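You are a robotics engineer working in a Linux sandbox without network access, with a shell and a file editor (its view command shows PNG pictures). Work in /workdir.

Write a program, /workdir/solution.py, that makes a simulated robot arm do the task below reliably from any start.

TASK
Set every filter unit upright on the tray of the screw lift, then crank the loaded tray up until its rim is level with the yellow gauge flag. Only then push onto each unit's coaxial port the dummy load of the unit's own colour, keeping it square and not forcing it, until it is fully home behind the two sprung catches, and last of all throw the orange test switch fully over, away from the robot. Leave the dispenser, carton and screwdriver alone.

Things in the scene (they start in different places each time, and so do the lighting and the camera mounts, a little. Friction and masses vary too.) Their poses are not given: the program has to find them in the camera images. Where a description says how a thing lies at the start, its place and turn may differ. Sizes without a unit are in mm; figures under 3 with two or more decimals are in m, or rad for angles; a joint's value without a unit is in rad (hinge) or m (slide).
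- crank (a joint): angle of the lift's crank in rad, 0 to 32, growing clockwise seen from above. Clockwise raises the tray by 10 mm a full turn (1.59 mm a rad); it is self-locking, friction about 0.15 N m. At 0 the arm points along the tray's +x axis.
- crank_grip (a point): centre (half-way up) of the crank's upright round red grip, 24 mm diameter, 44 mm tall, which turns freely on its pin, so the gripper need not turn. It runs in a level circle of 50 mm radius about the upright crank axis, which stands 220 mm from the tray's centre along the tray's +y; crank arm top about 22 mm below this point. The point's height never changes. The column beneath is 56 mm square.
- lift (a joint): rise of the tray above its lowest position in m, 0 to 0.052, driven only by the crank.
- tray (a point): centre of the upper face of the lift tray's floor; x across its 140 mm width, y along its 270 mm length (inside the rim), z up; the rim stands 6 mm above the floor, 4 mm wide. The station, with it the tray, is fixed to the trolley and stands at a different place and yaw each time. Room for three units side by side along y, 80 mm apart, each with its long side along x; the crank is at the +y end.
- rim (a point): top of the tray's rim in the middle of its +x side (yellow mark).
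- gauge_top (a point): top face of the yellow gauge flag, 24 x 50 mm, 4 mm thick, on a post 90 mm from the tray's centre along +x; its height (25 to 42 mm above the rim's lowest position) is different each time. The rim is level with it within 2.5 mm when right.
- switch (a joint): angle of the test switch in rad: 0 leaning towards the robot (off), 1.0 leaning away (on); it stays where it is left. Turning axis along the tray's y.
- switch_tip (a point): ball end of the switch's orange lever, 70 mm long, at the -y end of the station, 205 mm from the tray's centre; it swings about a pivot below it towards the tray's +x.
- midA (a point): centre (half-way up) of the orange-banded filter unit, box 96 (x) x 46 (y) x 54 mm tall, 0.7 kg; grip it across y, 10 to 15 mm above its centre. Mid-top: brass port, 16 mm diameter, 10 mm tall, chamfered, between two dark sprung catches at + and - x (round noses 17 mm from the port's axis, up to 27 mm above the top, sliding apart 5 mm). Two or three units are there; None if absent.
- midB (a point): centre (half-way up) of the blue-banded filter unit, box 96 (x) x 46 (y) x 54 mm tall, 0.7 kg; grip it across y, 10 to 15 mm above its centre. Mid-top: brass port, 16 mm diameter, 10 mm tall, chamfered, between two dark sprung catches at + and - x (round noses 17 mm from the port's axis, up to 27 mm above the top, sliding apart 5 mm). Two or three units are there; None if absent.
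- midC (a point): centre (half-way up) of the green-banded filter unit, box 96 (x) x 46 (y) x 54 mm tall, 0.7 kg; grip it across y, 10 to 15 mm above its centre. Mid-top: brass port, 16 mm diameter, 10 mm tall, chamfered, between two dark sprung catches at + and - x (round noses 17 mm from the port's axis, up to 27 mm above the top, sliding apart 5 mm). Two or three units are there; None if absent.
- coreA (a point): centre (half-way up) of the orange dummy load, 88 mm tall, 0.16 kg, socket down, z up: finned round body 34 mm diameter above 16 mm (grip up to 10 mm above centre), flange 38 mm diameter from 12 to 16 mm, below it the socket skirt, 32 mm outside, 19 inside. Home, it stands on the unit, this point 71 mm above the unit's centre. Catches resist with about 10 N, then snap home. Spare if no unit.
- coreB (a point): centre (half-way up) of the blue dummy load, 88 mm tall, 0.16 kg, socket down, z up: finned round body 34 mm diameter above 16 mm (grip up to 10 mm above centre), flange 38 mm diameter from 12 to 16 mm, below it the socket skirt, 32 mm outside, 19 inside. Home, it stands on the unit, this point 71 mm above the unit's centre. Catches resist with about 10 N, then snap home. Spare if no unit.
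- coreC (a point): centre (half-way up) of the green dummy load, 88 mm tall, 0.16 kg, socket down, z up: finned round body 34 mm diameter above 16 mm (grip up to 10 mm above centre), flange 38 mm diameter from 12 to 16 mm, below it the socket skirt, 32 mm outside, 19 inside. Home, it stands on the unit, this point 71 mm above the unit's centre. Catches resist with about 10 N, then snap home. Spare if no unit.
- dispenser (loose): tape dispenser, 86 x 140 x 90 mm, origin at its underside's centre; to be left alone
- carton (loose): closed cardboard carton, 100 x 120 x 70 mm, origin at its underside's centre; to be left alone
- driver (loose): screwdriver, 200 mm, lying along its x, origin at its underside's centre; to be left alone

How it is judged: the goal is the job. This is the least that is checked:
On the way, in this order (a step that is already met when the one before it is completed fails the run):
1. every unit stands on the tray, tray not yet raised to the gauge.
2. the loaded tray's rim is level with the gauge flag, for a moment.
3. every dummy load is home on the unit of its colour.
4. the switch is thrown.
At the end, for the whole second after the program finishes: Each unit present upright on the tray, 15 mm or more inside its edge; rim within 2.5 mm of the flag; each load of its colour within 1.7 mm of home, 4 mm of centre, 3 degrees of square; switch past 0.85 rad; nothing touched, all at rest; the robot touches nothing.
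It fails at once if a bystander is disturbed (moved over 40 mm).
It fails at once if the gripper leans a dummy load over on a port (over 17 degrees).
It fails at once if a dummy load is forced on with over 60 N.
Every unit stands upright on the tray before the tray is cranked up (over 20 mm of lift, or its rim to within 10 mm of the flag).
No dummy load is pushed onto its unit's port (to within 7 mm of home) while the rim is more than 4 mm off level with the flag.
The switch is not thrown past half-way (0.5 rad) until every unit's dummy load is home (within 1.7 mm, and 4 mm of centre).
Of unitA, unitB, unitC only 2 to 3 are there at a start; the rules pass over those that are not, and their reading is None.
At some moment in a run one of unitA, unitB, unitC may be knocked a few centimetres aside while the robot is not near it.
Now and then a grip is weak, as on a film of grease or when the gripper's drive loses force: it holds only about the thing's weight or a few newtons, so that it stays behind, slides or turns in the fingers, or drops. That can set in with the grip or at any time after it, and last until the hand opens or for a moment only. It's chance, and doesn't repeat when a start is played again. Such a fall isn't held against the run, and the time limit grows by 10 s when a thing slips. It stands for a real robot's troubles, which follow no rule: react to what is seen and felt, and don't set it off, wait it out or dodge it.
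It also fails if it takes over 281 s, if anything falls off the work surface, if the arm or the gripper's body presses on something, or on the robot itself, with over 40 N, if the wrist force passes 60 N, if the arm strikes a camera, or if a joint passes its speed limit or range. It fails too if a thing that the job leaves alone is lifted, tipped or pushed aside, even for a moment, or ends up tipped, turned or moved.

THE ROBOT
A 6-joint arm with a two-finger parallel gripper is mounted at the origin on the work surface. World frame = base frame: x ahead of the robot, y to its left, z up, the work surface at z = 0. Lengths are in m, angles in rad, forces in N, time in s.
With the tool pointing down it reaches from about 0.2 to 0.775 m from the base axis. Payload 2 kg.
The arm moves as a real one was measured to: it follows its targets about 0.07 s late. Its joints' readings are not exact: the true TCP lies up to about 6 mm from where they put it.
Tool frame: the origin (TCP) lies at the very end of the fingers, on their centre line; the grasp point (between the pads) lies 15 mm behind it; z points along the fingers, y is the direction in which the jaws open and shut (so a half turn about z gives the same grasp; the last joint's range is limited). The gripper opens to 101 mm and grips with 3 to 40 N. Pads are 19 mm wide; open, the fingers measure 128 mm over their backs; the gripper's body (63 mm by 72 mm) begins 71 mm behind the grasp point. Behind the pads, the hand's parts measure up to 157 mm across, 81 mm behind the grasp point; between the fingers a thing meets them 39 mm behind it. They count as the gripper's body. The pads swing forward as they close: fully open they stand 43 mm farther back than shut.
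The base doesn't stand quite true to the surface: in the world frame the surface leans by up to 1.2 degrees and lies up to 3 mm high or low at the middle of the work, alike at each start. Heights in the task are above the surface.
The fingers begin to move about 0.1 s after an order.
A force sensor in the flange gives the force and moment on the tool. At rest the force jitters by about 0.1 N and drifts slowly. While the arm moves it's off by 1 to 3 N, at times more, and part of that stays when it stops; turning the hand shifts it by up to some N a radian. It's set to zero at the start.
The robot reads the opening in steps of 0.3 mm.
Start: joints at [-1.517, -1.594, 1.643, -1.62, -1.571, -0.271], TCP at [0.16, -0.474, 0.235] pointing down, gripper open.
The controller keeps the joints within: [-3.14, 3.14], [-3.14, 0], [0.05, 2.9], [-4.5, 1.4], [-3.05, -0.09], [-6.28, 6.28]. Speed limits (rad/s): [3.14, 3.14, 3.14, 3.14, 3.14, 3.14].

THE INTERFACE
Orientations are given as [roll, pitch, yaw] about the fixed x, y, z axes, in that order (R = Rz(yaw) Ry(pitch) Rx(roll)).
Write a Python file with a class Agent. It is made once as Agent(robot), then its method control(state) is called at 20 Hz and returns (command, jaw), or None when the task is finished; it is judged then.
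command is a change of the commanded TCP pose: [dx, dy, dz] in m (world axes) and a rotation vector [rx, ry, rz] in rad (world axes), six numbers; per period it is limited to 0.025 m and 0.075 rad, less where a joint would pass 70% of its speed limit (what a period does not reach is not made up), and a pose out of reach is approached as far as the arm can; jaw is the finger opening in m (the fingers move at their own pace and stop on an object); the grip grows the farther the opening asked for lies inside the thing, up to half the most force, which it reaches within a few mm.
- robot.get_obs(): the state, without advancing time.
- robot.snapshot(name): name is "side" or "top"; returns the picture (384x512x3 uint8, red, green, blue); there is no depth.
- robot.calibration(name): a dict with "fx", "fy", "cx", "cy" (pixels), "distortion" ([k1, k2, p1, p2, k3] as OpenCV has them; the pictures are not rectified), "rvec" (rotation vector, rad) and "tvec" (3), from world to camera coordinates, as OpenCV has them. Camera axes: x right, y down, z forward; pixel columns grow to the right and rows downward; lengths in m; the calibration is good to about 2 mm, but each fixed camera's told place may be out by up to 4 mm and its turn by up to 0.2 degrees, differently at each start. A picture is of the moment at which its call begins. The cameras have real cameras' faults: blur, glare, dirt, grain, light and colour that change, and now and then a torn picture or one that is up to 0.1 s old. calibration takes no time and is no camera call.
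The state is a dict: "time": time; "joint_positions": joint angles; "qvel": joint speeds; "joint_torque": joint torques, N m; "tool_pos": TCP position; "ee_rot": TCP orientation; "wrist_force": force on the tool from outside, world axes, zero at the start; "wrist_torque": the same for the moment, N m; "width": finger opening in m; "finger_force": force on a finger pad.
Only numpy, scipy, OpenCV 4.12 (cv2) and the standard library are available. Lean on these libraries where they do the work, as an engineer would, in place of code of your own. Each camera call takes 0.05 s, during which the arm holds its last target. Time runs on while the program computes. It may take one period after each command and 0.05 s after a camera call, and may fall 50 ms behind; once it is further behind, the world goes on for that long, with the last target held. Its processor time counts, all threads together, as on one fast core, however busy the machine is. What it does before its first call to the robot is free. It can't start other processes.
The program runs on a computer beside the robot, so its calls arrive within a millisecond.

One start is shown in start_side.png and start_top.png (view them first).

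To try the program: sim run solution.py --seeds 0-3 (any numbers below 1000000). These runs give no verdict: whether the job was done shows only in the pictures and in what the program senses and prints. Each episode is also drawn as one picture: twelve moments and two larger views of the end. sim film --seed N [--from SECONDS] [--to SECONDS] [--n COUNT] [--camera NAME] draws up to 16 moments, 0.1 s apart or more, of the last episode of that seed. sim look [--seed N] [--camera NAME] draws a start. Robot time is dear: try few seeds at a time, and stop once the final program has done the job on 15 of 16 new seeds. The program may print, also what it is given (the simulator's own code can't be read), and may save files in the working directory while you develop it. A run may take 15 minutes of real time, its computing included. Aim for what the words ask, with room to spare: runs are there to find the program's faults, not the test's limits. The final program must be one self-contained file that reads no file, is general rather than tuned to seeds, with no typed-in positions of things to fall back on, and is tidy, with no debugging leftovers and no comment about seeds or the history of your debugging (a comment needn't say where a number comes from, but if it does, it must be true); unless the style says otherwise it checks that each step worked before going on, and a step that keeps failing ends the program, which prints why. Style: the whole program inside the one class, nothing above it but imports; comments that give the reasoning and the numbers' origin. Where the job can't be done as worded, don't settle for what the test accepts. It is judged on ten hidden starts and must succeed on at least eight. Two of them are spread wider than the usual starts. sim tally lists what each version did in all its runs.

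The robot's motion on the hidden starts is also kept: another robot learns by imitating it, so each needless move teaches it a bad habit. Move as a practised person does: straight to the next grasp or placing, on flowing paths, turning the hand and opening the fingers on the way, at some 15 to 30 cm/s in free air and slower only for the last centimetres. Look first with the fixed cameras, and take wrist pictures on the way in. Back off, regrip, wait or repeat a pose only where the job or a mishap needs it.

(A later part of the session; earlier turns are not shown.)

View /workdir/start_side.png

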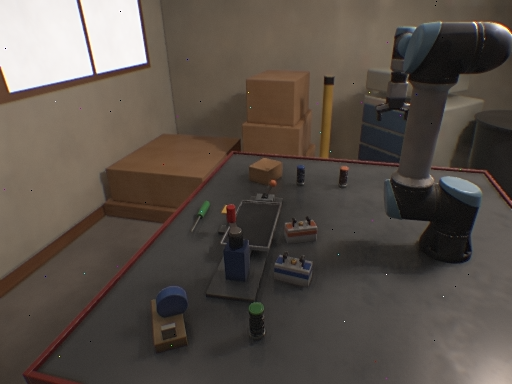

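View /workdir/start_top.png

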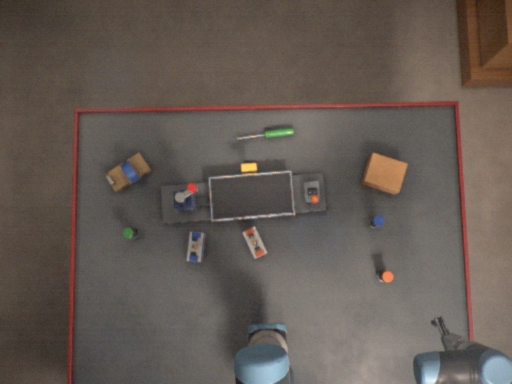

            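for unit in order:
                stops += [self.loads[unit.colour].pose[:2], unit.pose[:2]]
            return np.linalg.norm(np.diff(stops + [self.on_tray(0, self.SWITCH_Y)], axis=0), axis=1).sum()

        return min(itertools.permutations(self.units), key=length)

    def mount_load(self, unit):
        load = self.loads[unit.colour]
        trouble = yield from self.pick(load, self.LOAD_WIDTH, self.LOAD_HANG)
        if trouble:
            return trouble
        home = self.floor + self.UNIT_HEIGHT + self.LOAD_HANG
        for _ in range(self.TRIES):
            yield from self.search_lost()
            # With the jaws across the unit, as when it was set down, the pads have centred both
            # alike; along the unit the catches guide the load.
            rot = self.hand(self.roomiest_yaw(unit.pose, unit, home))
            spot = self.port(unit) - rot.apply(self.in_hand)[:2]
            trouble = yield from self.travel([*spot, home + self.CATCH_HEIGHT + 0.003], rot,
                                             watch=self.near(unit.pose), end_speed=0.03)
            if trouble != "moved":
                break
        if trouble in (None, "blocked"):
            # 20 N is twice the catches' resistance. In a weak grip the load slides up about 5 mm,
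            # until the hand's links meet its cap and push it home.
            trouble = yield from self.press(20.0, home - 0.012, 0.025, comply=True)
        if not trouble and self.snapped_home(home):
            unit.layers, unit.unwatched = self.LOADED_UNIT, 0.0
            del self.loads[unit.colour]
            yield from self.release(self.LOAD_WIDTH + 0.016)
            return None
        if self.held:  # put it back, to start afresh from a new look and a new grip
            yield from self.follow([self.pos + (0, 0, 0.025)], [0.05])
            yield from self.set_down(load.pose)
        unit.lost, unit.set_at = True, None
        return trouble or "it did not snap home"

    def snapped_home(self, home):
        """Judges the last press. In recorded pushes the catches resisted with 5 to 11 N from 13 mm
        above home and let go 3 mm above it. The letting go counts even if the stop is too high,
        for the load may have slid down in the fingers, or the unit may ride on the rim."""
        heights, forces = np.array(self.trace).T
        above = heights - self.contact_z
        resisted = forces[(above > 0.004) & (above < 0.022)].max(initial=0) > 2.5
        let_go = forces[(above > 0) & (above < 0.004)].min(initial=np.inf) < 2.2
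        return resisted and (let_go or self.contact_z < home + 0.003)

    def throw_switch(self):
        """Pushes the ball with the shut fingers. It is met 8 mm into the stroke and travels 67 mm
        (70 mm of lever through 1 rad), so the stop is due at 75 mm."""
        ahead = np.r_[self.heading(self.tray[2]), 0]
        start = np.r_[self.to_arm(self.on_tray(-0.068, self.SWITCH_Y)), self.BALL_TOP - 0.019]
        trouble = yield from self.travel(start, self.hand(self.tray[2]), jaw=0.0)
        self.look(self.units)
        if trouble or any(unit.lost for unit in self.units) or self.next_push():
            return trouble or "a unit has to be seen to first"
        self.zero, gone = self.forces[-1], 0.0
        while gone < 0.088 and self.side_force() @ ahead[:2] > -8:  # the lever itself takes 3 N
            speed = np.interp(gone, (0, 0.01, 0.058, 0.068), (0.04, 0.09, 0.09, 0.02))
            yield self.step(self.pos + ahead * speed * self.DT)
            gone = (self.tcp - start) @ ahead
        yield from self.follow([self.pos - 0.010 * ahead, self.pos - 0.015 * ahead + (0, 0, 0.04)], [0.08, 0.15])
        return None if 0.068 < gone < 0.088 else "its stop was not felt where it should be"

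    # ---------------------------------------------------------------- gripping and setting down

    def pick(self, thing, width, hang):
        for _ in range(self.TRIES):
            yield from self.tidy()
            if thing.layers is self.FALLEN_LOAD:
                yield from self.stand_up(thing)
                continue
            level = self.ground(thing.pose) + hang
            pose = thing.pose.copy()
            if thing.layers is self.LOAD:
                pose[2] = self.roomiest_yaw(np.r_[pose[:2], self.tray[2]], thing, level)
            # Each finger goes down the middle of the gap beside the thing.
            jaw = width + np.clip(self.room(pose, thing, width, level) - self.FINGER, 0.008, 0.027)
            trouble = yield from self.travel([*self.to_arm(pose[:2]), level], self.hand(pose[2]),
                                             jaw=jaw, watch=self.near(pose))
            if trouble != "moved":
                break
        else:
            return "it would not stay put"
        if not trouble:
            trouble = yield from self.close(width, thing)
        if trouble:
            thing.lost = True
            yield from self.release(jaw)
            return trouble
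        # The pads centre the thing between them; along them it lies where the camera saw it.
        off = self.rot.inv().apply([*(self.to_arm(thing.pose[:2]) - self.tcp[:2]), 0])
        self.in_hand, self.hang = off * (1, 0, 0), hang
        return None

    def close(self, width, thing=None, comply=False):
        self.jaw = width - 0.010  # far enough inside for the full grip
        yield self.step(self.pos)
        self.zero, self.held, self.held_width, firm = self.forces[-1], thing, width, 0
        for count in range(40):
            give = np.clip(4e-5 * self.side_force(), -6e-4, 6e-4) * comply
            yield self.step(self.pos + (*give, 0))
            if count == 0:  # the arm is still and the fingers are yet to arrive: a free moment
                self.look(self.things(), at_rest=True)
            if self.width < width - 0.005:
                return "the fingers closed on nothing"
            firm = firm + 1 if self.pad_force > 1 and self.width < width + 0.003 else 0
            if firm == 3:
                return None
        return "the fingers got no square hold"

    def release(self, jaw):
        self.held, self.jaw = None, jaw
        yield self.step(self.pos)
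        self.look(self.things(), at_rest=True)
        for _ in range(20):
            if self.width > jaw - 0.008:
                break
            yield self.step(self.pos)

    def dropped(self):
        if self.held and self.width < self.held_width - 0.005:
            self.held.lost, self.held = True, None
            return True
        return False

    def set_down(self, pose, watch=()):
        """Stands the held thing at a pose, creeping over the 25 mm that it may have slid down."""
        thing, rot = self.held, self.hand(pose[2])
        if not thing:
            return "dropped"
        level = self.ground(pose) + self.hang
        spot = self.to_arm(pose[:2]) - rot.apply(self.in_hand)[:2]
        trouble = yield from self.travel([*spot, level + 0.003], rot, watch=watch, creep=0.02, end_speed=0.018)
        if trouble in (None, "blocked"):
            trouble = yield from self.press(7.0, level - 0.012, 0.018)
        if trouble in ("moved", "dropped"):
            return trouble
        thing.pose, thing.set_at = np.array(pose), self.tcp[:2]
        error = abs(self.contact_z - level)
        thing.unwatched = 0.0 if error < 0.003 else np.inf  # a slip may have shifted it
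        yield from self.release(self.held_width + 0.016)
        thing.lost = bool(trouble) or error > 0.03
        return "it did not land at the right height" if thing.lost else None

    # ---------------------------------------------------------------- after a knock or a fall

    def search_lost(self):
        for thing in self.things():
            if thing.lost and thing is not self.held:
                yield from self.search(thing)

    def search(self, thing):
        """Looks over the whole bench, first with the arm clear of the thing's last known place, then
        of where the arm is now (a dropped thing lies there), then from further and further off."""
        for place, radius in ((thing.pose[:2], 0.09), (self.tcp[:2], 0.13), (thing.pose[:2], 0.2),
                              (self.tcp[:2], 0.25)):
            yield from self.stand_clear(place, self.UNIT_HEIGHT, radius)
            image = self.picture(3)
            is_load = thing.layers in (self.LOAD, self.FALLEN_LOAD)
            for thing.layers in (self.LOAD, self.FALLEN_LOAD) if is_load else (thing.layers,):
                pose = self.find(image, thing)
                if pose is not None:
                    self.update(thing, pose)
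                    self.look([other for other in self.things() if other is not thing], image=image)
                    return
        raise RuntimeError(f"the {thing.name} is nowhere to be seen in a state to be picked up")

    def stand_clear(self, place, height, radius):
        """Goes to the nearest spot from which the arm hides no part of a circle."""
        ring = np.array([place + radius * self.heading(angle) for angle in np.arange(0, 6.2, 0.5)] + [place])
        if not (self.upright() and self.in_view(ring, height, self.pos)):
            level = max(self.pos[2], 0.15)
            spots = np.mgrid[0.2:0.7:0.04, -0.52:0.53:0.04].reshape(2, -1).T
            spots = spots[np.abs(np.linalg.norm(spots, axis=1) - 0.5) < 0.2]  # in easy reach
            spots = spots[np.argsort(np.linalg.norm(spots - self.pos[:2], axis=1))]
            spot = next((spot for spot in spots if self.in_view(ring, height, np.r_[spot, level])), spots[-1])
            level = max(level, self.clear_height([spot])[0])
            yield from self.travel([*spot, level], self.hand(self.tray[2]))
        for _ in range(3):
            yield self.step(self.pos)
        self.pos, self.rot = self.tcp, self.tcp_rot  # in case the controller cut a command short

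    def tidy(self):
        yield from self.search_lost()
        while push := self.next_push():
            self.pushes_left -= 1
            yield from self.shove(push)
            for unit in self.near(push.unit.pose):
                unit.lost = True
            yield from self.stand_clear(push.unit.pose[:2], self.UNIT_HEIGHT, 0.11)
            self.look(self.things())
            yield from self.search_lost()

    def next_push(self):
        """The most needed push that the hand has room for, or None. A unit on the tray is pushed back
        if it is near the rim or in the way of the next; the next unit is pushed lengthwise out of
        a place too tight for the fingers."""
        wanted = []
        high = np.subtract(self.TRAY_HALF, self.EDGE_MARGIN + 0.0005)
        low = -high
        for unit in self.units:
            if unit.slot is not None and not unit.placed:
                low[1] = unit.slot + self.UNIT_HALF[1] + self.FINGER + 0.011
                wanted += self.ways_out(unit)
        for unit in (unit for unit in self.units if unit.placed):
            edge = self.from_tray(self.outline(unit.pose, *self.UNIT_HALF))
            back = (0, unit.slot) - self.from_tray(unit.pose)
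            for axis in (0, 1):
                excess = (low - edge.min(axis=0) if back[axis] > 0 else edge.max(axis=0) - high)[axis]
                if excess > 0 and abs(back[axis]) > 0.0025:
                    bearing = self.tray[2] + axis * np.pi / 2 + np.pi * (back[axis] < 0)
                    wanted.append((excess, self.plan_push(unit, axis, bearing, abs(back[axis]))))
        possible = [(need, push) for need, push in wanted if push and self.pushes_left]
        return max(possible, key=lambda pair: pair[0])[1] if possible else None

    def ways_out(self, unit):
        level = self.ground(unit.pose) + self.UNIT_HANG
        if self.room(unit.pose, unit, self.UNIT_WIDTH, level) > self.FINGER + 0.004:
            return []
        ways = []
        for bearing, distance in itertools.product(unit.pose[2] + np.array([0, np.pi]), np.arange(0.015, 0.1, 0.01)):
            there = unit.pose + np.r_[distance * self.heading(bearing), 0]
            points = self.obstacles(unit)
            x, y = ((points[points[:, 2] > level, :2] - unit.pose[:2]) @ self.turn(bearing)).T
            free = not np.any((x > 0.04) & (x < distance + 0.06) & (np.abs(y) < 0.02))
            if free and self.room(there, unit, self.UNIT_WIDTH, level) > self.FINGER + 0.012:
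                ways.append((-distance, self.plan_push(unit, 0, bearing, distance)))
        return ways

    def plan_push(self, unit, axis, bearing, distance):
        """A push on an end (axis 0) or a side (axis 1) of a unit, or None if the hand has no room.
        It is made just above the rim, since a unit dragged by its top tips and jams, and with two
        spread fingers, which square the unit up. The hand leans back to clear a mounted load."""
        ahead = self.heading(bearing)
        tilt, jaw = ((0.1, 0.016), (0.35, 0.040))[axis]
        extent = np.max((unit.pose[:2] - self.outline(unit.pose, *self.UNIT_HALF)) @ ahead)
        start = np.r_[unit.pose[:2] - ahead * (extent + self.PAD_HALF + 0.006), self.ground(unit.pose) + 0.012]
        points = self.obstacles(unit) - start
        behind, aside = (points[:, :2] @ self.turn(bearing + np.pi)).T
        rise = points[:, 2]
        # The hand is some 32 mm thick at the links and up to 72 mm at the body, 86 mm up.
        depth = rise * np.tan(tilt) + np.where(rise < 0.07, 0.018, 0.04)
        breadth = jaw / 2 + np.where(rise < 0.035, self.FINGER + 0.002, 0.032)
        if np.any((rise > -0.003) & (behind > -self.PAD_HALF) & (behind < depth) & (np.abs(aside) < breadth)):
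            return None
        return SimpleNamespace(unit=unit, start=start, ahead=np.r_[ahead, 0], jaw=jaw,
                               rot=self.hand(bearing + np.pi, tilt),
                               stroke=distance + extent - self.UNIT_HALF[axis] + 0.006)

    def shove(self, push):
        print(f"Pushing the {push.unit.name} {push.stroke * 1e3 - 6:.0f} mm.")
        start = np.r_[self.to_arm(push.start[:2]), push.start[2]]
        if (yield from self.travel(start, push.rot, jaw=push.jaw, creep=0.01)):
            return
        self.zero = self.forces[-1]
        while (left := push.stroke - (self.pos - start) @ push.ahead) > 1e-6:
            if np.linalg.norm(self.side_force()) > 22:  # more than three units weigh: it is stuck
                break
            yield self.step(self.pos + push.ahead * min(left, self.CREEP * self.DT))
        yield self.step(self.pos)
        yield from self.follow([self.pos - 0.006 * push.ahead], [0.06])

    def stand_up(self, load):
        """Grips a fallen load with the hand leaning 20 degrees towards its cap, and stands it on a
        free spot with the hand leaning 70 degrees the other way."""
        print(f"Standing the {load.name} up.")
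        lean = np.radians(20)
        rot = self.hand(load.pose[2], lean)
        # The pads' middle, 19 mm behind the TCP, goes 5 mm above the load's axis to spare the tips.
        pads = np.r_[self.to_arm(load.pose[:2]), self.ground(load.pose) + 0.022]
        across = self.room(load.pose, load, self.LOAD_WIDTH, pads[2] - 0.018)
        if across < self.FINGER + 0.003:
            raise RuntimeError(f"the {load.name} has fallen where the fingers have no room")
        trouble = yield from self.travel(pads + rot.apply([0, 0, 0.019]), rot, creep=0.02,
                                         jaw=self.LOAD_WIDTH + min(across - self.FINGER, 0.027))
        if not trouble:
            trouble = yield from self.close(self.LOAD_WIDTH, load)
        if not trouble:
            self.hang = 0.045  # the body's middle is 52 mm from the socket, less 19 mm * sin(lean)
            place, bearing = self.free_spot(load)
            # Turn about the vertical to that bearing, and swing the cap up.
            upright = (Rotation.from_euler("yz", [-np.pi / 2, bearing])
                       * Rotation.from_euler("z", -load.pose[2]) * self.rot)
            route = [[*self.pos[:2], 0.24], [*place, 0.24], [*place, self.hang + 0.012]]
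            trouble = yield from self.follow(route, [0.2, 0.25, 0.15], upright, (1, 2), end_speed=0.02, spin_rate=0.6)
            if trouble != "dropped":
                yield from self.press(3.0, self.hang - 0.015, 0.02)
                load.pose = np.r_[place, 0]
        yield from self.release(self.LOAD_WIDTH + 0.024)
        yield from self.follow([[*self.pos[:2], 0.2]], [0.2])
        load.lost = True

    def free_spot(self, load):
        """The nearest place and bearing at which a nearly level hand has room to stand a load. It
        points across the arm's plane: that keeps the wrist's joints above the bench."""
        points, options = self.obstacles(load), []
        for radius, angle, side in itertools.product((0.33, 0.38, 0.43), np.arange(-0.9, 0.95, 0.15), (1, -1)):
            place, bearing = radius * self.heading(angle), angle + side * np.pi / 2
            x, y = ((points[:, :2] - place) @ self.turn(bearing)).T
            # The wrist, 0.3 m behind the fingers, is 0.12 m thick and as high as the crank.
            blocked = (x < 0.07) & (x > -0.4) & (np.abs(y) < 0.08) & ((x > -0.25) | (points[:, 2] > 0.08))
            turn = abs(self.wrap(bearing - load.pose[2], 2 * np.pi))
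            if not blocked.any():
                options.append((np.linalg.norm(place - load.pose[:2]) + 0.3 * turn, tuple(place), bearing))
        if not options:
            raise RuntimeError(f"there is no free spot to stand the {load.name} on")
        return min(options)[1:]

    # ---------------------------------------------------------------- motion

    def step(self, pos, rot=None):
        move = self.limit(np.asarray(pos) - self.pos, 0.025)
        spin = np.zeros(3) if rot is None else self.limit((rot * self.rot.inv()).as_rotvec(), 0.075)
        self.pos, self.rot = self.pos + move, Rotation.from_rotvec(spin) * self.rot
        return np.r_[self.lean.apply(move), self.lean.apply(spin)]

    def hand(self, yaw, tilt=0.0):
        """The hand pointing down, jaws across `yaw`, wrist leaning by `tilt` towards `yaw`; of the
        two ways round, the one nearer to the tray's yaw."""
        flips = np.round((yaw - self.tray[2]) / np.pi)
        return Rotation.from_euler("xyz", [np.pi, tilt * (-1) ** flips, yaw - flips * np.pi])

    def upright(self):
        return self.rot.apply([0, 0, 1])[2] < -0.999

    def clear_height(self, places):
        """TCP heights that clear by 25 mm whatever lies within the hand's 65 mm of these places."""
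        points = self.obstacles(self.held)
        near = cKDTree(points[:, :2]).query_ball_point(places, 0.065)
        return np.array([points[i, 2].max(initial=0.06) for i in near]) + 0.025 + (self.hang if self.held else 0)

    def travel(self, goal, rot, jaw=None, watch=(), creep=0.0, end_speed=None):
        """Rises, crosses on the lowest taut line over all obstacles, and comes straight down on the
        goal, the last `creep` of it slowly. Watched things are checked on the way."""
        goal = np.array(goal, float)
        share = np.linspace(0, 1, 25)
        line = self.pos + share[:, None] * (goal - self.pos)
        line[1:-1, :2] *= np.maximum(1, 0.27 / np.linalg.norm(line[1:-1, :2], axis=1))[:, None]  # round the base
        need = self.clear_height(line[:, :2])
        need[0], need[-1] = max(need[0], self.pos[2]), max(need[-1], goal[2])
        line[:, 2] = need
        for i, j in itertools.combinations(range(len(line)), 2):
            line[i:j, 2] = np.maximum(line[i:j, 2], np.interp(share[i:j], share[[i, j]], need[[i, j]]))
        # A unit that is long unseen and stays hidden may be anywhere: creep from its catches down.
        for unit in (thing for thing in watch if thing.layers is self.UNIT):
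            if unit.unwatched > 1.5 and not any(self.visible(unit, pos) for pos in (self.pos, *line[::3])):
                catches = self.ground(unit.pose) + self.UNIT_HEIGHT + self.CATCH_HEIGHT
                creep = max(creep, catches + (self.hang if self.held else -0.01) - goal[2])
        slow = min(max(creep, 0.012), need[-1] - goal[2])
        route = [*line, goal + (0, 0, slow), goal]
        speeds = [0.2] + [0.28] * (len(line) - 1) + [0.17, self.CREEP if creep else 0.06]
        return (yield from self.follow(route, speeds, rot, (1, len(line)), jaw, watch, end_speed))

    def follow(self, route, speeds, rot=None, crossing=(0, 1), jaw=None, watch=(), end_speed=None, spin_rate=0.9):
        """Runs through waypoints, smoothed over 0.4 s so that corners and speeds blend. The hand turns
        and the jaws move between the two waypoints `crossing`. With `end_speed` it ends still
        sinking, to flow into a press. Returns None, "dropped", "blocked" or "moved"."""
        route = np.vstack([self.pos, route])
        first, spin = self.rot, np.zeros(3) if rot is None else (rot * self.rot.inv()).as_rotvec()
        spans = np.linalg.norm(np.diff(route, axis=0), axis=1) / speeds + 1e-6
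        spans[slice(*crossing)] *= max(1, np.linalg.norm(spin) / spin_rate / spans[slice(*crossing)].sum())
        if end_speed:
            route, spans = np.vstack([route, route[-1] - (0, 0, 0.2 * end_speed)]), np.r_[spans, 0.2]
        knots = np.r_[0, np.cumsum(spans)]
        leave, arrive = knots[list(crossing)]
        times = np.arange(-0.1, knots[-1] + (-0.15 if end_speed else 0.17), self.DT)
        spread, window = times[:, None] + np.linspace(-0.2, 0.2, 21), np.hanning(21) / np.hanning(21).sum()
        path = np.column_stack([np.interp(spread, knots, axis) @ window for axis in route.T])
        turned = np.interp(spread, (leave, arrive), (0, 1)) @ window
        path[-1], turned[-1] = path[-1] if end_speed else route[-1], 1
        looks = self.last_views(watch, path[times <= arrive])
        for i, (time, pos, share) in enumerate(zip(times, path, turned)):
            if jaw is not None and time >= leave:
                self.jaw = jaw
            stride = pos - self.pos
            yield self.step(pos, Rotation.from_rotvec(spin * share) * first)
            if time > arrive and stride[2] < 0 and self.forces[-1][2] - np.median(self.forces, axis=0)[2] > 7:
                for _ in range(4):
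                    yield self.step([*pos[:2], pos[2] + 0.002 - 2 * stride[2]])
                return "blocked"
            trouble = "dropped" if self.dropped() else "moved" if i in looks and self.look(watch) else None
            if trouble:
                for braking in (0.7, 0.4, 0.15):
                    yield self.step(self.pos + braking * stride)
                return trouble
        return None

    def press(self, force, lowest, speed, comply=False):
        """Sinks until `force` is felt, then eases off to the height of first touch, `contact_z`.
        With `comply` the hand gives way sideways while the force is still low."""
        self.zero, self.trace = np.mean(list(self.forces)[-2:], axis=0), []
        self.contact_z = lowest
        while self.pos[2] > lowest:
            felt = self.forces[-1][2] - self.zero[2]
            self.trace.append((self.tcp[2], felt))
            if felt > force:
                self.contact_z = self.tcp[2] + felt / self.STIFFNESS
                yield self.step([*self.pos[:2], self.contact_z])
                return None
            give = np.clip(5e-5 * self.side_force(), -4e-4, 4e-4) * (comply and felt < 12)
            yield self.step(self.pos + (*give, -speed * self.DT * np.clip(1.2 - felt / force, 0.3, 1)))
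            if self.dropped():
                return "dropped"
        return "nothing was felt where it should be"

    def side_force(self):
        """Level force at the fingers since `zero` was taken. It is read from the moment, which is
        less noisy than the force; the 0.3 m lever is their ratio in recorded pushes."""
        moment = self.forces[-1][3:] - self.zero[3:]
        return np.array([-moment[1], moment[0]]) / 0.3

    # ---------------------------------------------------------------- the scene

    @property
    def floor(self):
        return self.FLOOR + self.crank * self.LIFT_PER_RAD

    def things(self):
        return self.units + list(self.loads.values())

    def near(self, pose):
        return [thing for thing in self.things()
                if thing is not self.held and np.linalg.norm(thing.pose[:2] - pose[:2]) < 0.13]

    def on_tray(self, x, y):
        return self.tray[:2] + self.turn(self.tray[2]) @ (x, y)

    def from_tray(self, xy):
        return (np.asarray(xy)[..., :2] - self.tray[:2]) @ self.turn(self.tray[2])

    def grip_place(self):
        return self.on_tray(0, self.CRANK_Y) + self.CRANK_RADIUS * self.heading(self.tray[2] - self.crank)

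    def ground(self, pose):
        return self.floor if np.all(np.abs(self.from_tray(pose)) < self.TRAY_HALF) else 0.0

    def port(self, unit):
        """Where the arm finds a unit's port. Across the unit, the place at which the pads left it is
        more exact than a picture."""
        seen = self.to_arm(unit.pose[:2])
        if unit.set_at is None:
            return seen
        across = self.heading(unit.pose[2] + np.pi / 2)
        return seen + across * ((unit.set_at - seen) @ across)

    def outline(self, pose, half_x, half_y):
        grid = np.mgrid[-1:1:9j, -1:1:9j].reshape(2, -1).T
        return pose[:2] + (grid[np.abs(grid).max(axis=1) == 1] * (half_x, half_y)) @ self.turn(pose[2]).T

    def obstacles(self, skip=None):
        """Points (x, y, height) along the outlines of everything but `skip`."""
        def box(x, y, half_x, half_y):
            return self.outline(np.r_[self.on_tray(x, y), self.tray[2]], half_x, half_y)

        parts = [(self.clutter, 0.09),  # as tall as the dispenser
                 (box(0, 0, 0.074, 0.139), self.floor + self.RIM), (box(self.FLAG_X, 0, 0.012, 0.025), self.flag),
                 (box(0, self.SWITCH_Y, 0.045, 0.012), self.BALL_TOP), (box(0, self.SWITCH_Y, 0.035, 0.026), 0.04),
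                 (box(0, self.CRANK_Y, 0.028, 0.028), self.HUB_TOP),
                 (self.outline(np.r_[self.grip_place(), 0], 0.012, 0.012), self.GRIP_TOP)]
        for thing in (thing for thing in self.things() if thing is not skip):
            for height, size in thing.layers:
                ring = thing.pose[:2] + size[0] * np.array([self.heading(angle) for angle in np.arange(0, 6.2, 0.5)])
                edge = ring if len(size) == 1 else self.outline(thing.pose, *size[1:])
                parts.append((edge, self.ground(thing.pose) + height + 0.003))
        return np.vstack([np.c_[xy, np.full(len(xy), top)] for xy, top in parts])

    def room(self, pose, thing, width, level, points=None):
        """The lesser gap that the fingers find beside a thing, with the TCP at `level`. From about
        35 mm up the links stand 15 mm further out (157 mm across, against 128 at the fingers)."""
        points = self.obstacles(thing) if points is None else points
        x, y = np.abs((points[:, :2] - pose[:2]) @ self.turn(pose[2])).T
        rise = points[:, 2] - level
        return np.min((y - 0.015 * (rise > 0.045))[(x < 0.022) & (rise > 0)], initial=1.0) - width / 2

    def roomiest_yaw(self, pose, thing, level):
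        """The yaw nearest to the pose's at which the fingers have 30 mm of room around a load."""
        points = self.obstacles(thing)

        def merit(turn):
            return min(self.room(pose + (0, 0, turn), thing, self.LOAD_WIDTH, level, points), 0.03) - 0.004 * abs(turn)

        return pose[2] + max(np.radians(np.arange(-90, 90, 15)), key=merit)

    # ---------------------------------------------------------------- keeping watch

    def sight_hand(self, image, trust=1.0):
        """Camera and arm disagree by up to a centimetre. Where the wrist's cap is seen, against where
        the joints put it, measures that at this place."""
        pose, quality, _ = self.fit(image, self.WRIST_CAP, [*self.tcp[:2], 0], self.tcp[2], brightness=0.1)
        offset = pose[:2] - self.tcp[:2]
        # Once known, the offset varies by only a few mm; more is a torn or spoilt picture.
        known = sum(trust for _, _, trust in self.sightings) > 1.5
        doubt = np.linalg.norm(self.to_arm(pose[:2]) - self.tcp[:2])
        if quality > 0.7 and doubt < (0.005 if known else 0.018):
            self.sightings.append((self.tcp[:2], offset, trust))

    def to_arm(self, xy):
        """Where to send the TCP for a place seen by the camera; near sightings count most."""
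        if not self.sightings:
            return np.array(xy)
        places, offsets, trust = map(np.array, zip(*self.sightings))
        weights = trust / (((places - xy) ** 2).sum(axis=1) + 0.1 ** 2) ** 2
        return xy - weights @ offsets / weights.sum()

    def in_view(self, xy, height, tcp):
        """Whether the arm, hand down at `tcp`, leaves these points free to the top camera. The chain
        of hand, wrist and forearm has a UR5e's link lengths, which match the joint readings."""
        out = np.r_[self.heading(np.arctan2(tcp[1], tcp[0]) - np.arcsin(0.133 / max(np.hypot(*tcp[:2]), 0.134))), 0]
        wrist = tcp + (0, 0, 0.333)
        chain = np.array([tcp, wrist, wrist - 0.1 * out, wrist - 0.1 * out - 0.133 * np.cross((0, 0, 1), out),
                          (0, 0, 0.57)])
        scale = (self.eye[2] - height) / (self.eye[2] - chain[:, 2])
        shade = self.eye[:2] + (chain[:, :2] - self.eye[:2]) * scale[:, None]
        for a, b, radius in zip(shade, shade[1:], scale[1:] * (0.047, 0.06, 0.06, 0.045)):
            along = np.clip((xy - a) @ (b - a) / ((b - a) @ (b - a) + 1e-9), 0, 1)
            if np.linalg.norm(xy - a - along[:, None] * (b - a), axis=1).min() < radius:
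                return False
        return True

    def visible(self, thing, tcp):
        half = (0.025, 0.025) if thing.layers is self.LOAD else (0.05, 0.026)
        return self.in_view(self.outline(thing.pose, *half), self.ground(thing.pose) + self.UNIT_HEIGHT, tcp)

    def last_views(self, things, path):
        """Steps of a path at which to look: for each unit the last before the arm hides it. A picture
        stalls the arm for a period, so one serves for all those hidden within 0.4 s of it."""
        lasts = [next((i for i in range(len(path) - 2, -1, -2) if self.visible(unit, path[i])), None)
                 for unit in things if unit.layers is not self.LOAD]
        looks = []
        for last in sorted(i for i in lasts if i is not None):
            if not looks or last > looks[-1] + 8:
                looks.append(last)
        return looks

    def look(self, things, at_rest=False, image=None):
        """Checks those of the things that are in view. Returns whether any has moved or is lost."""
        if not self.upright():
            return False
        image, second, changed = self.picture() if image is None else image, None, False
        if at_rest:
            self.sight_hand(image)
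        for thing in things:
            if thing is self.held or not self.visible(thing, self.tcp):
                continue
            pose = self.verify(image, thing, thing.pose)
            if pose is None or self.differs(thing, pose):  # believe it only from a second picture
                second = self.picture() if second is None else second
                pose = self.find(second, thing, thing.pose)
            if pose is None:
                thing.lost = changed = True
            else:
                changed |= self.update(thing, pose)
        return changed

    def differs(self, thing, pose):
        """Over 4 mm or 5 degrees; fits of a thing at rest agree to about 1 mm and 1 degree."""
        turned = thing.layers is not self.LOAD and abs(self.wrap(pose[2] - thing.pose[2], np.pi)) > 0.09
        return turned or np.linalg.norm(pose[:2] - thing.pose[:2]) > 0.004

    def update(self, thing, pose):
        moved = self.differs(thing, pose)
        if moved:
            print(f"The {thing.name} has moved {np.linalg.norm(pose[:2] - thing.pose[:2]) * 1e3:.0f} mm.")
            thing.set_at = None
        thing.pose, thing.lost, thing.unwatched = pose, False, 0.0
        return moved

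    # ---------------------------------------------------------------- vision

    def picture(self, frames=1):
        """The top view as brightness, red-green and yellow-blue, in units of the grey bench, which
        takes out the light's strength and colour. The median of frames drops grain and tears."""
        shots = [self.robot.snapshot("top") for _ in range(frames)]
        rgb = (np.median(shots, axis=0) if frames > 1 else shots[0]).astype(np.float32)
        sample = rgb[110:330:5, 100:440:5].reshape(-1, 3)
        grey = np.median(sample / (sample.mean(axis=1, keepdims=True) + 1), axis=0) * np.median(sample)
        return cv2.transform(rgb, np.array([[1 / 3, 1 / 3, 1 / 3], [1, -1, 0], [0.5, 0.5, -1]]) / grey)

    def tint(self, pixels, colour):
        """How strongly pixels have a colour; 0 from 45 degrees off its hue."""
        along, across = np.moveaxis(pixels[..., 1:] @ self.turn(np.radians(self.HUES[colour])), -1, 0)
        return np.maximum(along - np.abs(across), 0).astype(np.float32)

    def rectify(self, image, centre, height, half, pitch):
        """The picture resampled on a level grid at a height, and the grid's places."""
        counts = np.ceil(np.broadcast_to(half, 2) / pitch).astype(int)
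        xs, ys = (centre[i] + pitch * np.arange(-counts[i], counts[i] + 1) for i in (0, 1))
        grid = np.array([[0, pitch, xs[0]], [pitch, 0, ys[0]], [0, 0, height], [0, 0, 1]])
        view = cv2.warpPerspective(image, self.camera @ grid, (len(ys), len(xs)),
                                   flags=cv2.INTER_LINEAR | cv2.WARP_INVERSE_MAP)
        return view, np.stack(np.meshgrid(xs, ys, indexing="ij"), axis=-1)

    @staticmethod
    def shape(points, size, blur=0.0016):
        """A soft mask, blurred like the picture: a disc for size (radius,), and for (x0, x1, y1) the
        box or pair of boxes x0 < |x| < x1, |y| < y1."""
        x, y = np.abs(points[..., 0]), np.abs(points[..., 1])
        if len(size) == 1:
            return expit((size[0] - np.hypot(x, y)) / blur)
        gap = expit((size[0] - x) / blur) if size[0] else 0
        return (expit((size[1] - x) / blur) - gap) * expit((size[2] - y) / blur)

    def fit(self, image, layers, pose, base, brightness=1.0, border=0.01):
        """Fits a layered model to the picture by Gauss-Newton, to a fraction of the 3 mm pixel. The
        colours of the layers and the ground are free, solved linearly at each step, so lighting
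        does not matter. Returns the pose, the share of variance explained, and the colours."""
        pose, top = np.array(pose, float), base + layers[0][0]
        reach = max(np.linalg.norm(size[-2:]) for _, size in layers) + 0.02
        view, xy = self.rectify(image, pose, top, reach, 0.003)

        def masks(xy, pose):
            for z, size in layers:
                there = self.eye[:2] + (xy - self.eye[:2]) * (self.eye[2] - base - z) / (self.eye[2] - top)
                yield self.shape((there - pose[:2]) @ self.turn(pose[2]), size)

        def shares(pose):
            bare, columns = 1, []
            for mask in masks(xy, pose):
                columns.append(bare * mask)
                bare = bare * (1 - mask)
            return np.column_stack(columns + [bare, bare[:, None] * (xy - xy.mean(axis=0)) / reach])

        in_picture = cv2.erode(view[..., 0], np.ones((3, 3))) > 0
        used = in_picture & (np.max(list(masks(xy, pose)), axis=0) > expit(-border / 0.0016))
        if used.sum() < 50:
            return pose, 0.0, np.zeros((len(layers), 3))
        xy, seen = xy[used], view[used] * (brightness, 1, 1)
        nudges = np.diag([2e-4, 2e-4, 4e-3])[:3 if len(layers[-1][1]) > 1 else 2]  # discs have no yaw
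        weight = np.ones((len(xy), 1))
        for _ in range(10):
            model = shares(pose)
            solve = np.linalg.solve(model.T @ (model * weight) + 0.05 * np.eye(model.shape[1]), (model * weight).T)
            colours = solve @ seen
            misfit = seen - model @ colours
            slopes = [(shares(pose + nudge) - model) @ colours for nudge in nudges]
            slopes = np.column_stack([((s - model @ (solve @ s)) * weight ** 0.5).ravel() for s in slopes])
            change = np.clip(np.linalg.lstsq(slopes, (misfit * weight ** 0.5).ravel(), rcond=None)[0], -15, 15)
            pose += change @ nudges
            error = (misfit ** 2).sum(axis=1, keepdims=True)
            weight = 1 / (1 + error / (6 * np.median(error) + 1e-9))  # glints and shadows count less
            if np.abs(change).max() < 0.4:
                break
        return pose, 1 - error.sum() / (((seen - seen.mean(axis=0)) ** 2).sum() + 1e-9), colours

    def verify(self, image, thing, guess):
        """The pose fitted from a guess, or None if what is there is not the thing. The limits lie
        between what things and look-alikes (tape roll, screwdriver, carton) scored in pictures."""
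        base = self.ground(guess)
        if thing.layers is self.LOAD:
            pose, quality, colours = self.fit(image, self.LOAD, guess, base, brightness=0.3)
            return pose if quality > 0.78 and self.tint(colours[0], thing.colour) > 0.1 else None
        if thing.layers is self.FALLEN_LOAD:
            pose, quality, colours = self.fit(image, self.FALLEN_LOAD, guess, base, brightness=0.5)
            # The bright metal socket marks one end; the yaw is to point to the other, the cap.
            view, xy = self.rectify(image, pose, base + 0.03, 0.06, 0.003)
            ends = [view[np.linalg.norm(xy - pose[:2] - way * self.heading(pose[2]), axis=-1) < 0.009, 0].max()
                    for way in (0.043, -0.043)]
            pose[2] += np.pi * (ends[0] > ends[1])
            return pose if quality > 0.45 and self.tint(colours[0], thing.colour) > 0.06 else None
        # A narrow border keeps a touching neighbour out of the fit.
        pose, quality, colours = self.fit(image, thing.layers, guess, base, border=0.0045)
        patches, top = colours[len(thing.layers) - 5], colours[len(thing.layers) - 4]
        if thing.layers is self.UNIT:
            marked = colours[0, 0] < 0.9 * top[0]  # dark catches
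        else:
            marked = self.tint(colours[0], thing.colour) > 0.06  # the load's cap
        return pose if quality > 0.6 and marked and self.tint(patches, thing.colour) > 0.05 else None

    def find(self, image, thing, around=None):
        """Searches around a pose, or else the whole bench: the likeliest places are verified in turn."""
        centre, half = ((0.47, 0), (0.36, 0.63)) if around is None else (around, 0.13)
        if thing.layers is self.LOADED_UNIT:
            score, xy = self.match_discs(image, thing.colour, self.floor + thing.layers[0][0], 0.017, self.tray, 0.15)
            guesses = [[*xy[peak], thing.pose[2] + turn] for peak in self.peaks(score, 2) for turn in (0, 0.3, -0.3)]
        elif thing.layers is self.LOAD:
            score, xy = self.match_discs(image, thing.colour, self.LOAD_HEIGHT, 0.017, centre, half)
            score[self.is_taken(xy)] = -1
            guesses = [[*xy[peak], 0] for peak in self.peaks(score, 6)]
        else:
            guesses = self.match_bars(image, thing, centre, half)
        poses = (self.verify(image, thing, np.array(guess)) for guess in guesses)
        return next((pose for pose in poses if pose is not None), None)

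    def is_taken(self, xy):
        """Marks the places of the switch, the crank and the units, which share the loads' colours."""
        local = self.from_tray(xy)
        masks = [self.shape(local - (0, self.SWITCH_Y), (0, 0.05, 0.02)),
                 self.shape(local - (0, self.CRANK_Y), (0.07,))]
        masks += [self.shape((xy - unit.pose[:2]) @ self.turn(unit.pose[2]), (0, 0.052, 0.027)) for unit in self.units]
        return np.max(masks, axis=0) > 0.5

    def match_discs(self, image, colour, height, radius, centre, half):
        """Scores places for a coloured disc with none of that colour around it."""
        view, xy = self.rectify(image, centre, height, half, 0.003)
        off = np.linalg.norm(self.stencil(12, 0.003), axis=-1) - radius
        core, ring = off < 0, np.abs(off - 0.009) < 0.004
        return cv2.filter2D(self.tint(view, colour), -1, core / core.sum() - 2 * ring / ring.sum()), xy

    def match_bars(self, image, thing, centre, half):
        """Likely poses of a unit or a fallen load, by correlating its pattern at every yaw."""
        is_unit = thing.layers is self.UNIT
        height = self.UNIT_HEIGHT if is_unit else 0.025
        view, xy = self.rectify(image, centre, height + self.ground(centre), half, 0.005)
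        tint, light = self.tint(view, thing.colour), view[..., 0] - 0.5 * np.hypot(view[..., 1], view[..., 2])
        yaws, scores = np.radians(np.arange(-90, 90, 12)), []
        for yaw in yaws:
            grid = self.stencil(11, 0.005) @ self.turn(yaw)
            if is_unit:
                catches, port, patches, top = (self.shape(grid, size, 0.002) for _, size in self.UNIT[:4])
                scores.append(np.minimum(self.correlate(tint, patches, top),
                                         self.correlate(light, top - catches - 0.6 * (patches + port), top)))
            else:
                body, window = self.shape(grid, (0, 0.036, 0.014)), self.shape(grid, (0, 0.048, 0.028))
                score = np.minimum(self.correlate(tint, body, window), self.correlate(-light, body, window) + 0.3)
                scores.append(score * ~self.is_taken(xy))
        best, turns = np.max(scores, axis=0), np.argmax(scores, axis=0)
        if not is_unit:  # nor is it any of the things that lay about from the start
            best[cKDTree(self.clutter).query(xy, distance_upper_bound=0.02)[0] < 0.02] = 0
        return [[*xy[peak], yaws[turns[peak]]] for peak in self.peaks(best, 4) if best[peak] > 0.42]

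    @staticmethod
    def correlate(picture, pattern, window):
        """Normalised correlation within a soft window."""
        window = window / window.sum()
        pattern = pattern - (pattern * window).sum()
        variance = cv2.filter2D(picture ** 2, -1, window) - cv2.filter2D(picture, -1, window) ** 2
        return cv2.filter2D(picture, -1, pattern * window) / np.sqrt((variance + 1e-3) * (pattern ** 2 * window).sum())

    def find_tray(self, image):
        """The rim is the one thin bright rectangle of its size; the crank's end is the one at +y."""
        view, xy = self.rectify(image, (0.55, 0), self.FLOOR + self.RIM, (0.32, 0.45), 0.004)
        smooth = cv2.GaussianBlur(view[..., 0], (0, 0), 0.6)
        ridges = np.sqrt(np.maximum(cv2.morphologyEx(smooth, cv2.MORPH_TOPHAT, np.ones((5, 5))), 0))
        found = []
        for yaw in np.radians(np.arange(-45, 46, 3)):
            off = np.abs(np.max(np.abs(self.stencil(40, 0.004) @ self.turn(yaw)) - (0.072, 0.137), axis=-1))
            rim, beside = np.exp(-(off / 0.004) ** 2), np.exp(-((off - 0.012) / 0.004) ** 2)
            score = cv2.filter2D(ridges, -1, rim / rim.sum() - beside / beside.sum())
            found.append((score.max(), *xy[next(self.peaks(score, 1))], yaw))
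        score, *guess = max(found)
        if score < 0.15:  # it scored 0.38 or more in pictures
            raise RuntimeError("the tray is not to be seen")
        return self.fit(image, self.TRAY, guess, self.FLOOR + 0.002)[0]

    def find_crank(self, image):
        """The crank's angle within a turn, or None."""
        score, xy = self.match_discs(image, "red", self.GRIP_TOP, 0.012, self.on_tray(0, self.CRANK_Y), 0.07)
        pose, _, colours = self.fit(image, self.GRIP, [*xy[next(self.peaks(score, 1))], 0], 0.0, brightness=0.2)
        x, y = self.from_tray(pose) - (0, self.CRANK_Y)
        if abs(np.hypot(x, y) - self.CRANK_RADIUS) > 0.008 or self.tint(colours[0], "red") < 0.1:
            return None
        return np.arctan2(-y, x)

    def find_clutter(self, image):
        """Places of whatever else is coloured on the grey bench: the things to be left alone."""
        view, xy = self.rectify(cv2.blur(image, (3, 3)), (0.55, 0), 0.07, (0.36, 0.63), 0.006)
        xy = xy[np.hypot(view[..., 1], view[..., 2]) > 0.2]
        xy = xy[self.shape(self.from_tray(xy), (0, 0.11, 0.3)) < 0.5]
        for thing in self.things():
            size = (0, 0.06, 0.04) if thing.layers is self.UNIT else (0.035,)
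            xy = xy[self.shape((xy - thing.pose[:2]) @ self.turn(thing.pose[2]), size) < 0.5]
        return xy

    # ---------------------------------------------------------------- small helpers

    @staticmethod
    def peaks(score, count):
        score = score.copy()
        for _ in range(count):
            row, col = np.unravel_index(score.argmax(), score.shape)
            yield row, col
            cv2.circle(score, (int(col), int(row)), 5, -1e9, -1)

    @staticmethod
    def stencil(half, pitch):
        return np.moveaxis(np.mgrid[-half:half + 1, -half:half + 1], 0, -1) * pitch

    @staticmethod
    def heading(angle):
        return np.array([np.cos(angle), np.sin(angle)])

    @staticmethod
    def turn(angle):
        return np.array([[np.cos(angle), -np.sin(angle)], [np.sin(angle), np.cos(angle)]])

    @staticmethod
    def wrap(angle, period):
        return (angle + period / 2) % period - period / 2

    @staticmethod
    def limit(vector, most):
        return vector * min(1.0, most / (np.linalg.norm(vector) + 1e-12))
E
cat > tail.py <<'E'


import pickle, traceback
Base = Agent
class Tap:
    def __init__(s, r, a): s.r = r; s.a = a
    def __getattr__(s, n): return getattr(s.r, n)
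    def snapshot(s, n):
        im = s.r.snapshot(n); s.a.pics.append((s.a.t, n, s.a.tcp.copy(), im)); return im
class Agent(Base):
    def __init__(s, r):
        s.log = []; s.pics = []; s.notes = []; s.raw = r; s.t = 0
        Base.__init__(s, Tap(r, s))
        s.key = '%06d' % int(abs(r.calibration('top')['tvec'][2]) * 1e8 % 1e6)
    def fit(s, im, layers, pose, base, **k):
        o = Base.fit(s, im, layers, pose, base, **k)
        n = [n for n in ('UNIT','LOADED_UNIT','LOAD','FALLEN_LOAD','TRAY','GRIP','WRIST_CAP') if getattr(s, n) is layers][0]
        s.notes.append((s.t, n, np.array(pose), o, base)); return o
    def update(s, th, pose):
        if s.differs(th, pose): print('%.1f' % s.t, 'tray frame', np.round(s.from_tray(pose) * 1e3), round(np.degrees(s.wrap(pose[2] - s.tray[2], np.pi))))
        return Base.update(s, th, pose)
    def search(s, th):
        print('%.1f' % s.t, 'search', th.name); yield from Base.search(s, th)
    def snapped_home(s, home):
        h, f = np.array(s.trace).T; a = h - s.contact_z; ok = Base.snapped_home(s, home)
        print('%.1f mount e %.1f peak %.1f dip %.1f' % (s.t, (s.contact_z - home) * 1e3, f[(a > .004) & (a < .022)].max(initial=0), f[(a > 0) & (a < .004)].min(initial=99)), ok); return ok
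    def set_down(s, pose, watch=()):
        r = yield from Base.set_down(s, pose, watch)
        e = (getattr(s, 'contact_z', 0) - s.ground(pose) - s.hang) * 1e3
        if r or abs(e) > 1.5: print('%.1f set e %.1f' % (s.t, e), r)
        return r
    def control(s, st):
        s.t = st['time']
        try: out = Base.control(s, st)
        except Exception: print(traceback.format_exc()); out = None
        g, names = s.job, []
        while g is not None and hasattr(g, 'gi_code'): names.append(g.gi_code.co_name); g = g.gi_yieldfrom
        s.log.append(dict(st, cmd=s.pos.copy(), tcp=s.tcp, jaw=s.jaw, tag='/'.join(names[2:])))
        if out is None or (np.linalg.norm(st['wrist_force']) > 38):
            end = {n: s.raw.snapshot(n) for n in ('top', 'side')} if out is None else {}
            pickle.dump(dict(log=s.log, pics=s.pics, notes=s.notes, end=end, cal={n: s.raw.calibration(n) for n in ('top', 'side')}), open('/workdir/d/r%s.pkl' % s.key, 'wb'))
            print('key', s.key, 'flag %.1f' % (s.flag * 1e3), [np.round(np.r_[s.from_tray(u.pose) * 1e3, np.degrees(s.wrap(u.pose[2] - s.tray[2], np.pi))]).tolist() for u in s.units])
        return out
E
cat > off.py <<'E'
import pickle,cv2,numpy as np,time,sys,glob
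from types import SimpleNamespace as NS
from solution import Agent
cv2.setNumThreads(1)
np.set_printoptions(precision=3,suppress=True,linewidth=220)
class Rb:
    def __init__(s,cal,ims): s.c=cal;s.ims=ims;s.i=-1
    def calibration(s,n): return s.c
    def snapshot(s,n): s.i+=1;return s.ims[s.i%len(s.ims)]
class A(Agent):
    def fit(s,im,l,*a,**k):
        o=Agent.fit(s,im,l,*a,**k);s.q=o[1];s.c=o[2];return o
    def verify(s,im,th,g):
        p=Agent.verify(s,im,th,g);s.L.append((th.name[0]+th.name[-4],round(s.q,2),'+' if p is not None else '-'));return p
def make(cal,ims,st):
    a=A(Rb(cal,ims));a.L=[];a.job=iter([0]);a.control(st);a.survey();return a
for k in range(20):
    o=pickle.load(open(f'd/p{k}.pkl','rb'));t=time.time();a=make(o['top_cal'],o['top'],o['st'])
    print(k,'%.2f'%(time.time()-t),[u.colour for u in a.units],' '.join('%s%s%s'%x for x in a.L),end=' | ')
    im=a.picture(3);a.L=[]
    for l in a.loads.values():
        l.layers=a.FALLEN_LOAD;a.find(im,l);l.layers=a.LOAD
    print(' '.join('%s%s%s'%x for x in a.L))
for k in (0,1):
    o=pickle.load(open(f'd/fallen{k}.pkl','rb'));P=[p[3] for p in o['pics']];a=make(o['cal']['top'],P[:3],o['log'][0]);a.robot.ims=P[-4:-1];im=a.picture(3)
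    for c in ('orange','blue','green'):
        for L in (a.LOAD,a.FALLEN_LOAD):
            a.L=[];t=time.time();print(c,len(L),a.find(im,NS(name=c+' load',colour=c,layers=L)),a.L,'%.2f'%(time.time()-t))
for k in ('844910','248562','571571','525806','876562'):
    o=pickle.load(open(f'd/r{k}.pkl','rb'));P=[p[3] for p in o['pics']];a=make(o['cal']['top'],P[:3],o['log'][0]);a.robot.ims=[o['end']['top']];im=a.picture();a.crank=20;a.L=[]
    if k=='876562':break
    for u in a.units:
        u.layers=a.LOADED_UNIT;u.pose[2]=a.tray[2];t=time.time();p=a.find(im,u);print(k,u.colour,p if p is None else (a.from_tray(p)*1e3,np.degrees(p[2]-a.tray[2]).round(1)),a.L[-1],len(a.L),'%.3f'%(time.time()-t))
E
OMP_NUM_THREADS=1 python3 off.py
```

```text
0 0.89 ['orange', 'blue', 'green'] ou0.88+ bu0.82+ gu0.86+ ol0.98+ bl0.95+ gl0.95+ | ol0.33- ol0.2- ol0.13- ol0.01- bl0.9+ gl0.33- gl0.43- gl0.35- gl0.42-
1 0.88 ['orange', 'blue'] ou0.85+ bu0.89+ gu0.04- ol0.97+ bl0.97+ | ol0.34- ol0.29- ol0.05- ol0.33- bl0.86+
2 0.88 ['orange', 'blue', 'green'] ou0.81+ bu0.84+ gu0.8+ ol0.98+ bl0.96+ gl0.96+ | ol0.33- ol0.11- ol0.28- ol0.16- bl0.31- bl0.65+ gl0.28- gl0.37- gl0.33- gl0.27-
3 0.90 ['orange', 'blue', 'green'] ou0.87+ bu0.86+ gu0.77+ ol0.98+ bl0.96+ gl0.94+ | ol0.34- ol0.16- ol0.4- ol0.31- bl0.82+ gl0.3- gl0.19- gl0.22- gl0.43-
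4 0.88 ['orange', 'blue', 'green'] ou0.9+ bu0.86+ gu0.85+ ol0.98+ bl0.87+ gl0.97+ | ol0.33- ol0.11- ol0.35- ol0.51+ bl0.93+ gl0.31- gl0.29- gl0.27- gl0.27-
5 0.90 ['orange', 'blue', 'green'] ou0.82+ bu0.83+ gu0.79+ ol0.98+ bl0.99+ gl0.97+ | ol0.35- ol0.13- ol0.2- ol0.09- bl0.92+ gl0.33- gl0.14- gl0.43- gl0.14-
6 0.90 ['blue', 'green'] ou0.22- ou0.3- bu0.83+ gu0.77+ bl0.96+ gl0.91+ | bl0.65+ gl0.33- gl0.36- gl0.24- gl0.27-
7 0.87 ['orange', 'blue', 'green'] ou0.85+ bu0.74+ gu0.83+ ol0.97+ bl0.97+ gl0.96+ | ol0.34- ol0.23- ol0.11- ol0.27- bl0.91+ gl0.31- gl0.35- gl0.25- gl0.43-
8 0.85 ['orange', 'blue', 'green'] ou0.86+ bu0.88+ gu0.86+ ol0.99+ bl0.94+ gl0.97+ | ol0.33- ol0.32- ol0.16- ol0.25- bl0.34- bl0.7+ gl0.32- gl0.34- gl0.23- gl0.21-
9 0.87 ['orange', 'blue', 'green'] ou0.92+ bu0.88+ gu0.89+ ol0.94+ bl0.91+ gl0.91+ | ol0.22- ol0.3- ol0.32- ol0.33- bl0.76+ gl0.35- gl0.3- gl0.2- gl0.14-
10 0.83 ['blue', 'green'] ou0.44- bu0.86+ gu0.73+ bl0.97+ gl0.96+ | bl0.33- bl0.93+ gl0.32- gl0.33- gl0.53+
11 0.81 ['orange', 'green'] ou0.91+ gu0.83+ ol0.98+ gl0.95+ | ol0.33- ol0.04- ol0.5+ gl0.34- gl0.07- gl0.17- gl0.33-
12 0.84 ['blue', 'green'] ou0.26- ou0.47- bu0.88+ gu0.85+ bl0.96+ gl0.96+ | bl0.3- bl0.67+ gl0.3- gl0.29- gl0.08- gl0.26-
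13 0.85 ['orange', 'green'] ou0.88+ gu0.81+ ol0.99+ gl0.93+ | ol0.32- ol0.18- ol0.0- ol0.36- gl0.32- gl0.33- gl0.3- gl0.28-
14 0.91 ['orange', 'blue'] ou0.83+ bu0.83+ gu0.43- gu0.68- gu0.14- ol0.98+ bl0.97+ | ol0.33- ol0.09- ol0.17- ol0.2- bl0.35- bl0.67+
15 0.88 ['orange', 'blue', 'green'] ou0.81+ bu0.87+ gu0.81+ ol0.98+ bl0.96+ gl0.97+ | ol0.3- ol0.07- ol0.44- ol0.17- bl0.35- bl0.32- bl0.71+ gl0.34- gl0.52+
16 0.87 ['orange', 'blue', 'green'] ou0.88+ bu0.83+ gu0.84+ ol0.97+ bl0.96+ gl0.96+ | ol0.44- ol0.31- ol0.11- ol0.46+ bl0.34- bl0.87+ gl0.31- gl0.31- gl0.41- gl0.41-
17 0.82 ['orange', 'green'] ou0.83+ gu0.88+ ol0.98+ gl0.97+ | ol0.34- ol0.08- ol0.17- ol-0.01- gl0.34- gl0.36- gl0.37- gl0.28-
18 0.83 ['orange', 'green'] ou0.87+ gu0.86+ ol0.97+ gl0.96+ | ol0.32- ol0.28- ol0.27- ol0.07- gl0.3- gl0.34- gl0.25- gl0.18-
19 0.86 ['orange', 'blue', 'green'] ou0.89+ bu0.86+ gu0.85+ ol0.98+ bl0.97+ gl0.97+ | ol0.29- ol0.25- ol0.41- ol0.17- bl0.33- bl0.91+ gl0.25- gl0.23- gl0.25- gl0.19-
orange 3 [0.382 0.355 0.   ] [('ol', np.float64(0.7), '-'), ('ol', np.float64(0.52), '-'), ('ol', np.float64(0.41), '-'), ('ol', np.float64(0.86), '+')] 0.03
orange 2 [0.391 0.39  4.245] [('ol', np.float64(0.76), '+')] 0.27
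blue 3 [0.401 0.017 0.   ] [('bl', np.float64(0.62), '-'), ('bl', np.float64(0.76), '-'), ('bl', np.float64(0.77), '-'), ('bl', np.float64(0.64), '-'), ('bl', np.float64(0.85), '+')] 0.04
blue 2 [ 0.478 -0.208  2.098] [('bl', np.float64(0.86), '+')] 0.28
green 3 None [('gl', np.float64(0.62), '-'), ('gl', np.float64(0.56), '-'), ('gl', np.float64(0.44), '-'), ('gl', np.float64(0.59), '-'), ('gl', np.float64(0.53), '-'), ('gl', np.float64(0.43), '-')] 0.04
green 2 [ 0.201 -0.159  2.861] [('gl', np.float64(0.7), '+')] 0.27
orange 3 [0.628 0.299 0.   ] [('ol', np.float64(0.88), '+')] 0.02
orange 2 [0.242 0.183 2.59 ] [('ol', np.float64(0.77), '+')] 0.28
blue 3 [ 0.434 -0.381  0.   ] [('bl', np.float64(0.96), '+')] 0.02
blue 2 [ 0.165  0.05  -1.323] [('bl', np.float64(0.32), '-'), ('bl', np.float64(0.64), '+')] 0.28
green 3 [0.341 0.294 0.   ] [('gl', np.float64(0.93), '+')] 0.02
green 2 None [('gl', np.float64(0.3), '-'), ('gl', np.float64(0.3), '-'), ('gl', np.float64(0.28), '-'), ('gl', np.float64(0.28), '-')] 0.31
844910 orange (array([-20.222,  -4.807]), np.float64(5.3)) ('ou', np.float64(0.81), '+') 1 0.013
844910 blue (array([-1.178, 71.899]), np.float64(-0.6)) ('bu', np.float64(0.62), '+') 2 0.017
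844910 green (array([  1.358, -91.439]), np.float64(-0.3)) ('gu', np.float64(0.71), '+') 3 0.015
248562 orange (array([  0.059, -91.457]), np.float64(0.2)) ('ou', np.float64(0.83), '+') 1 0.019
248562 blue (array([  0.424, -10.959]), np.float64(-0.9)) ('bu', np.float64(0.72), '+') 2 0.014
248562 green (array([-2.006, 67.72 ]), np.float64(0.4)) ('gu', np.float64(0.72), '+') 3 0.013
571571 orange (array([ 0.061, 69.099]), np.float64(-0.9)) ('ou', np.float64(0.75), '+') 1 0.015
571571 blue (array([-0.575, 13.295]), np.float64(-11.2)) ('bu', np.float64(0.68), '+') 2 0.019
571571 green None ('gu', np.float64(0.53), '-') 8 0.130
525806 orange (array([-2.493, 69.606]), np.float64(0.5)) ('ou', np.float64(0.77), '+') 1 0.013
525806 blue (array([ -0.354, -91.772]), np.float64(-0.7)) ('bu', np.float64(0.67), '+') 2 0.015
525806 green (array([-1.015, -9.953]), np.float64(-0.3)) ('gu', np.float64(0.61), '+') 3 0.016
```

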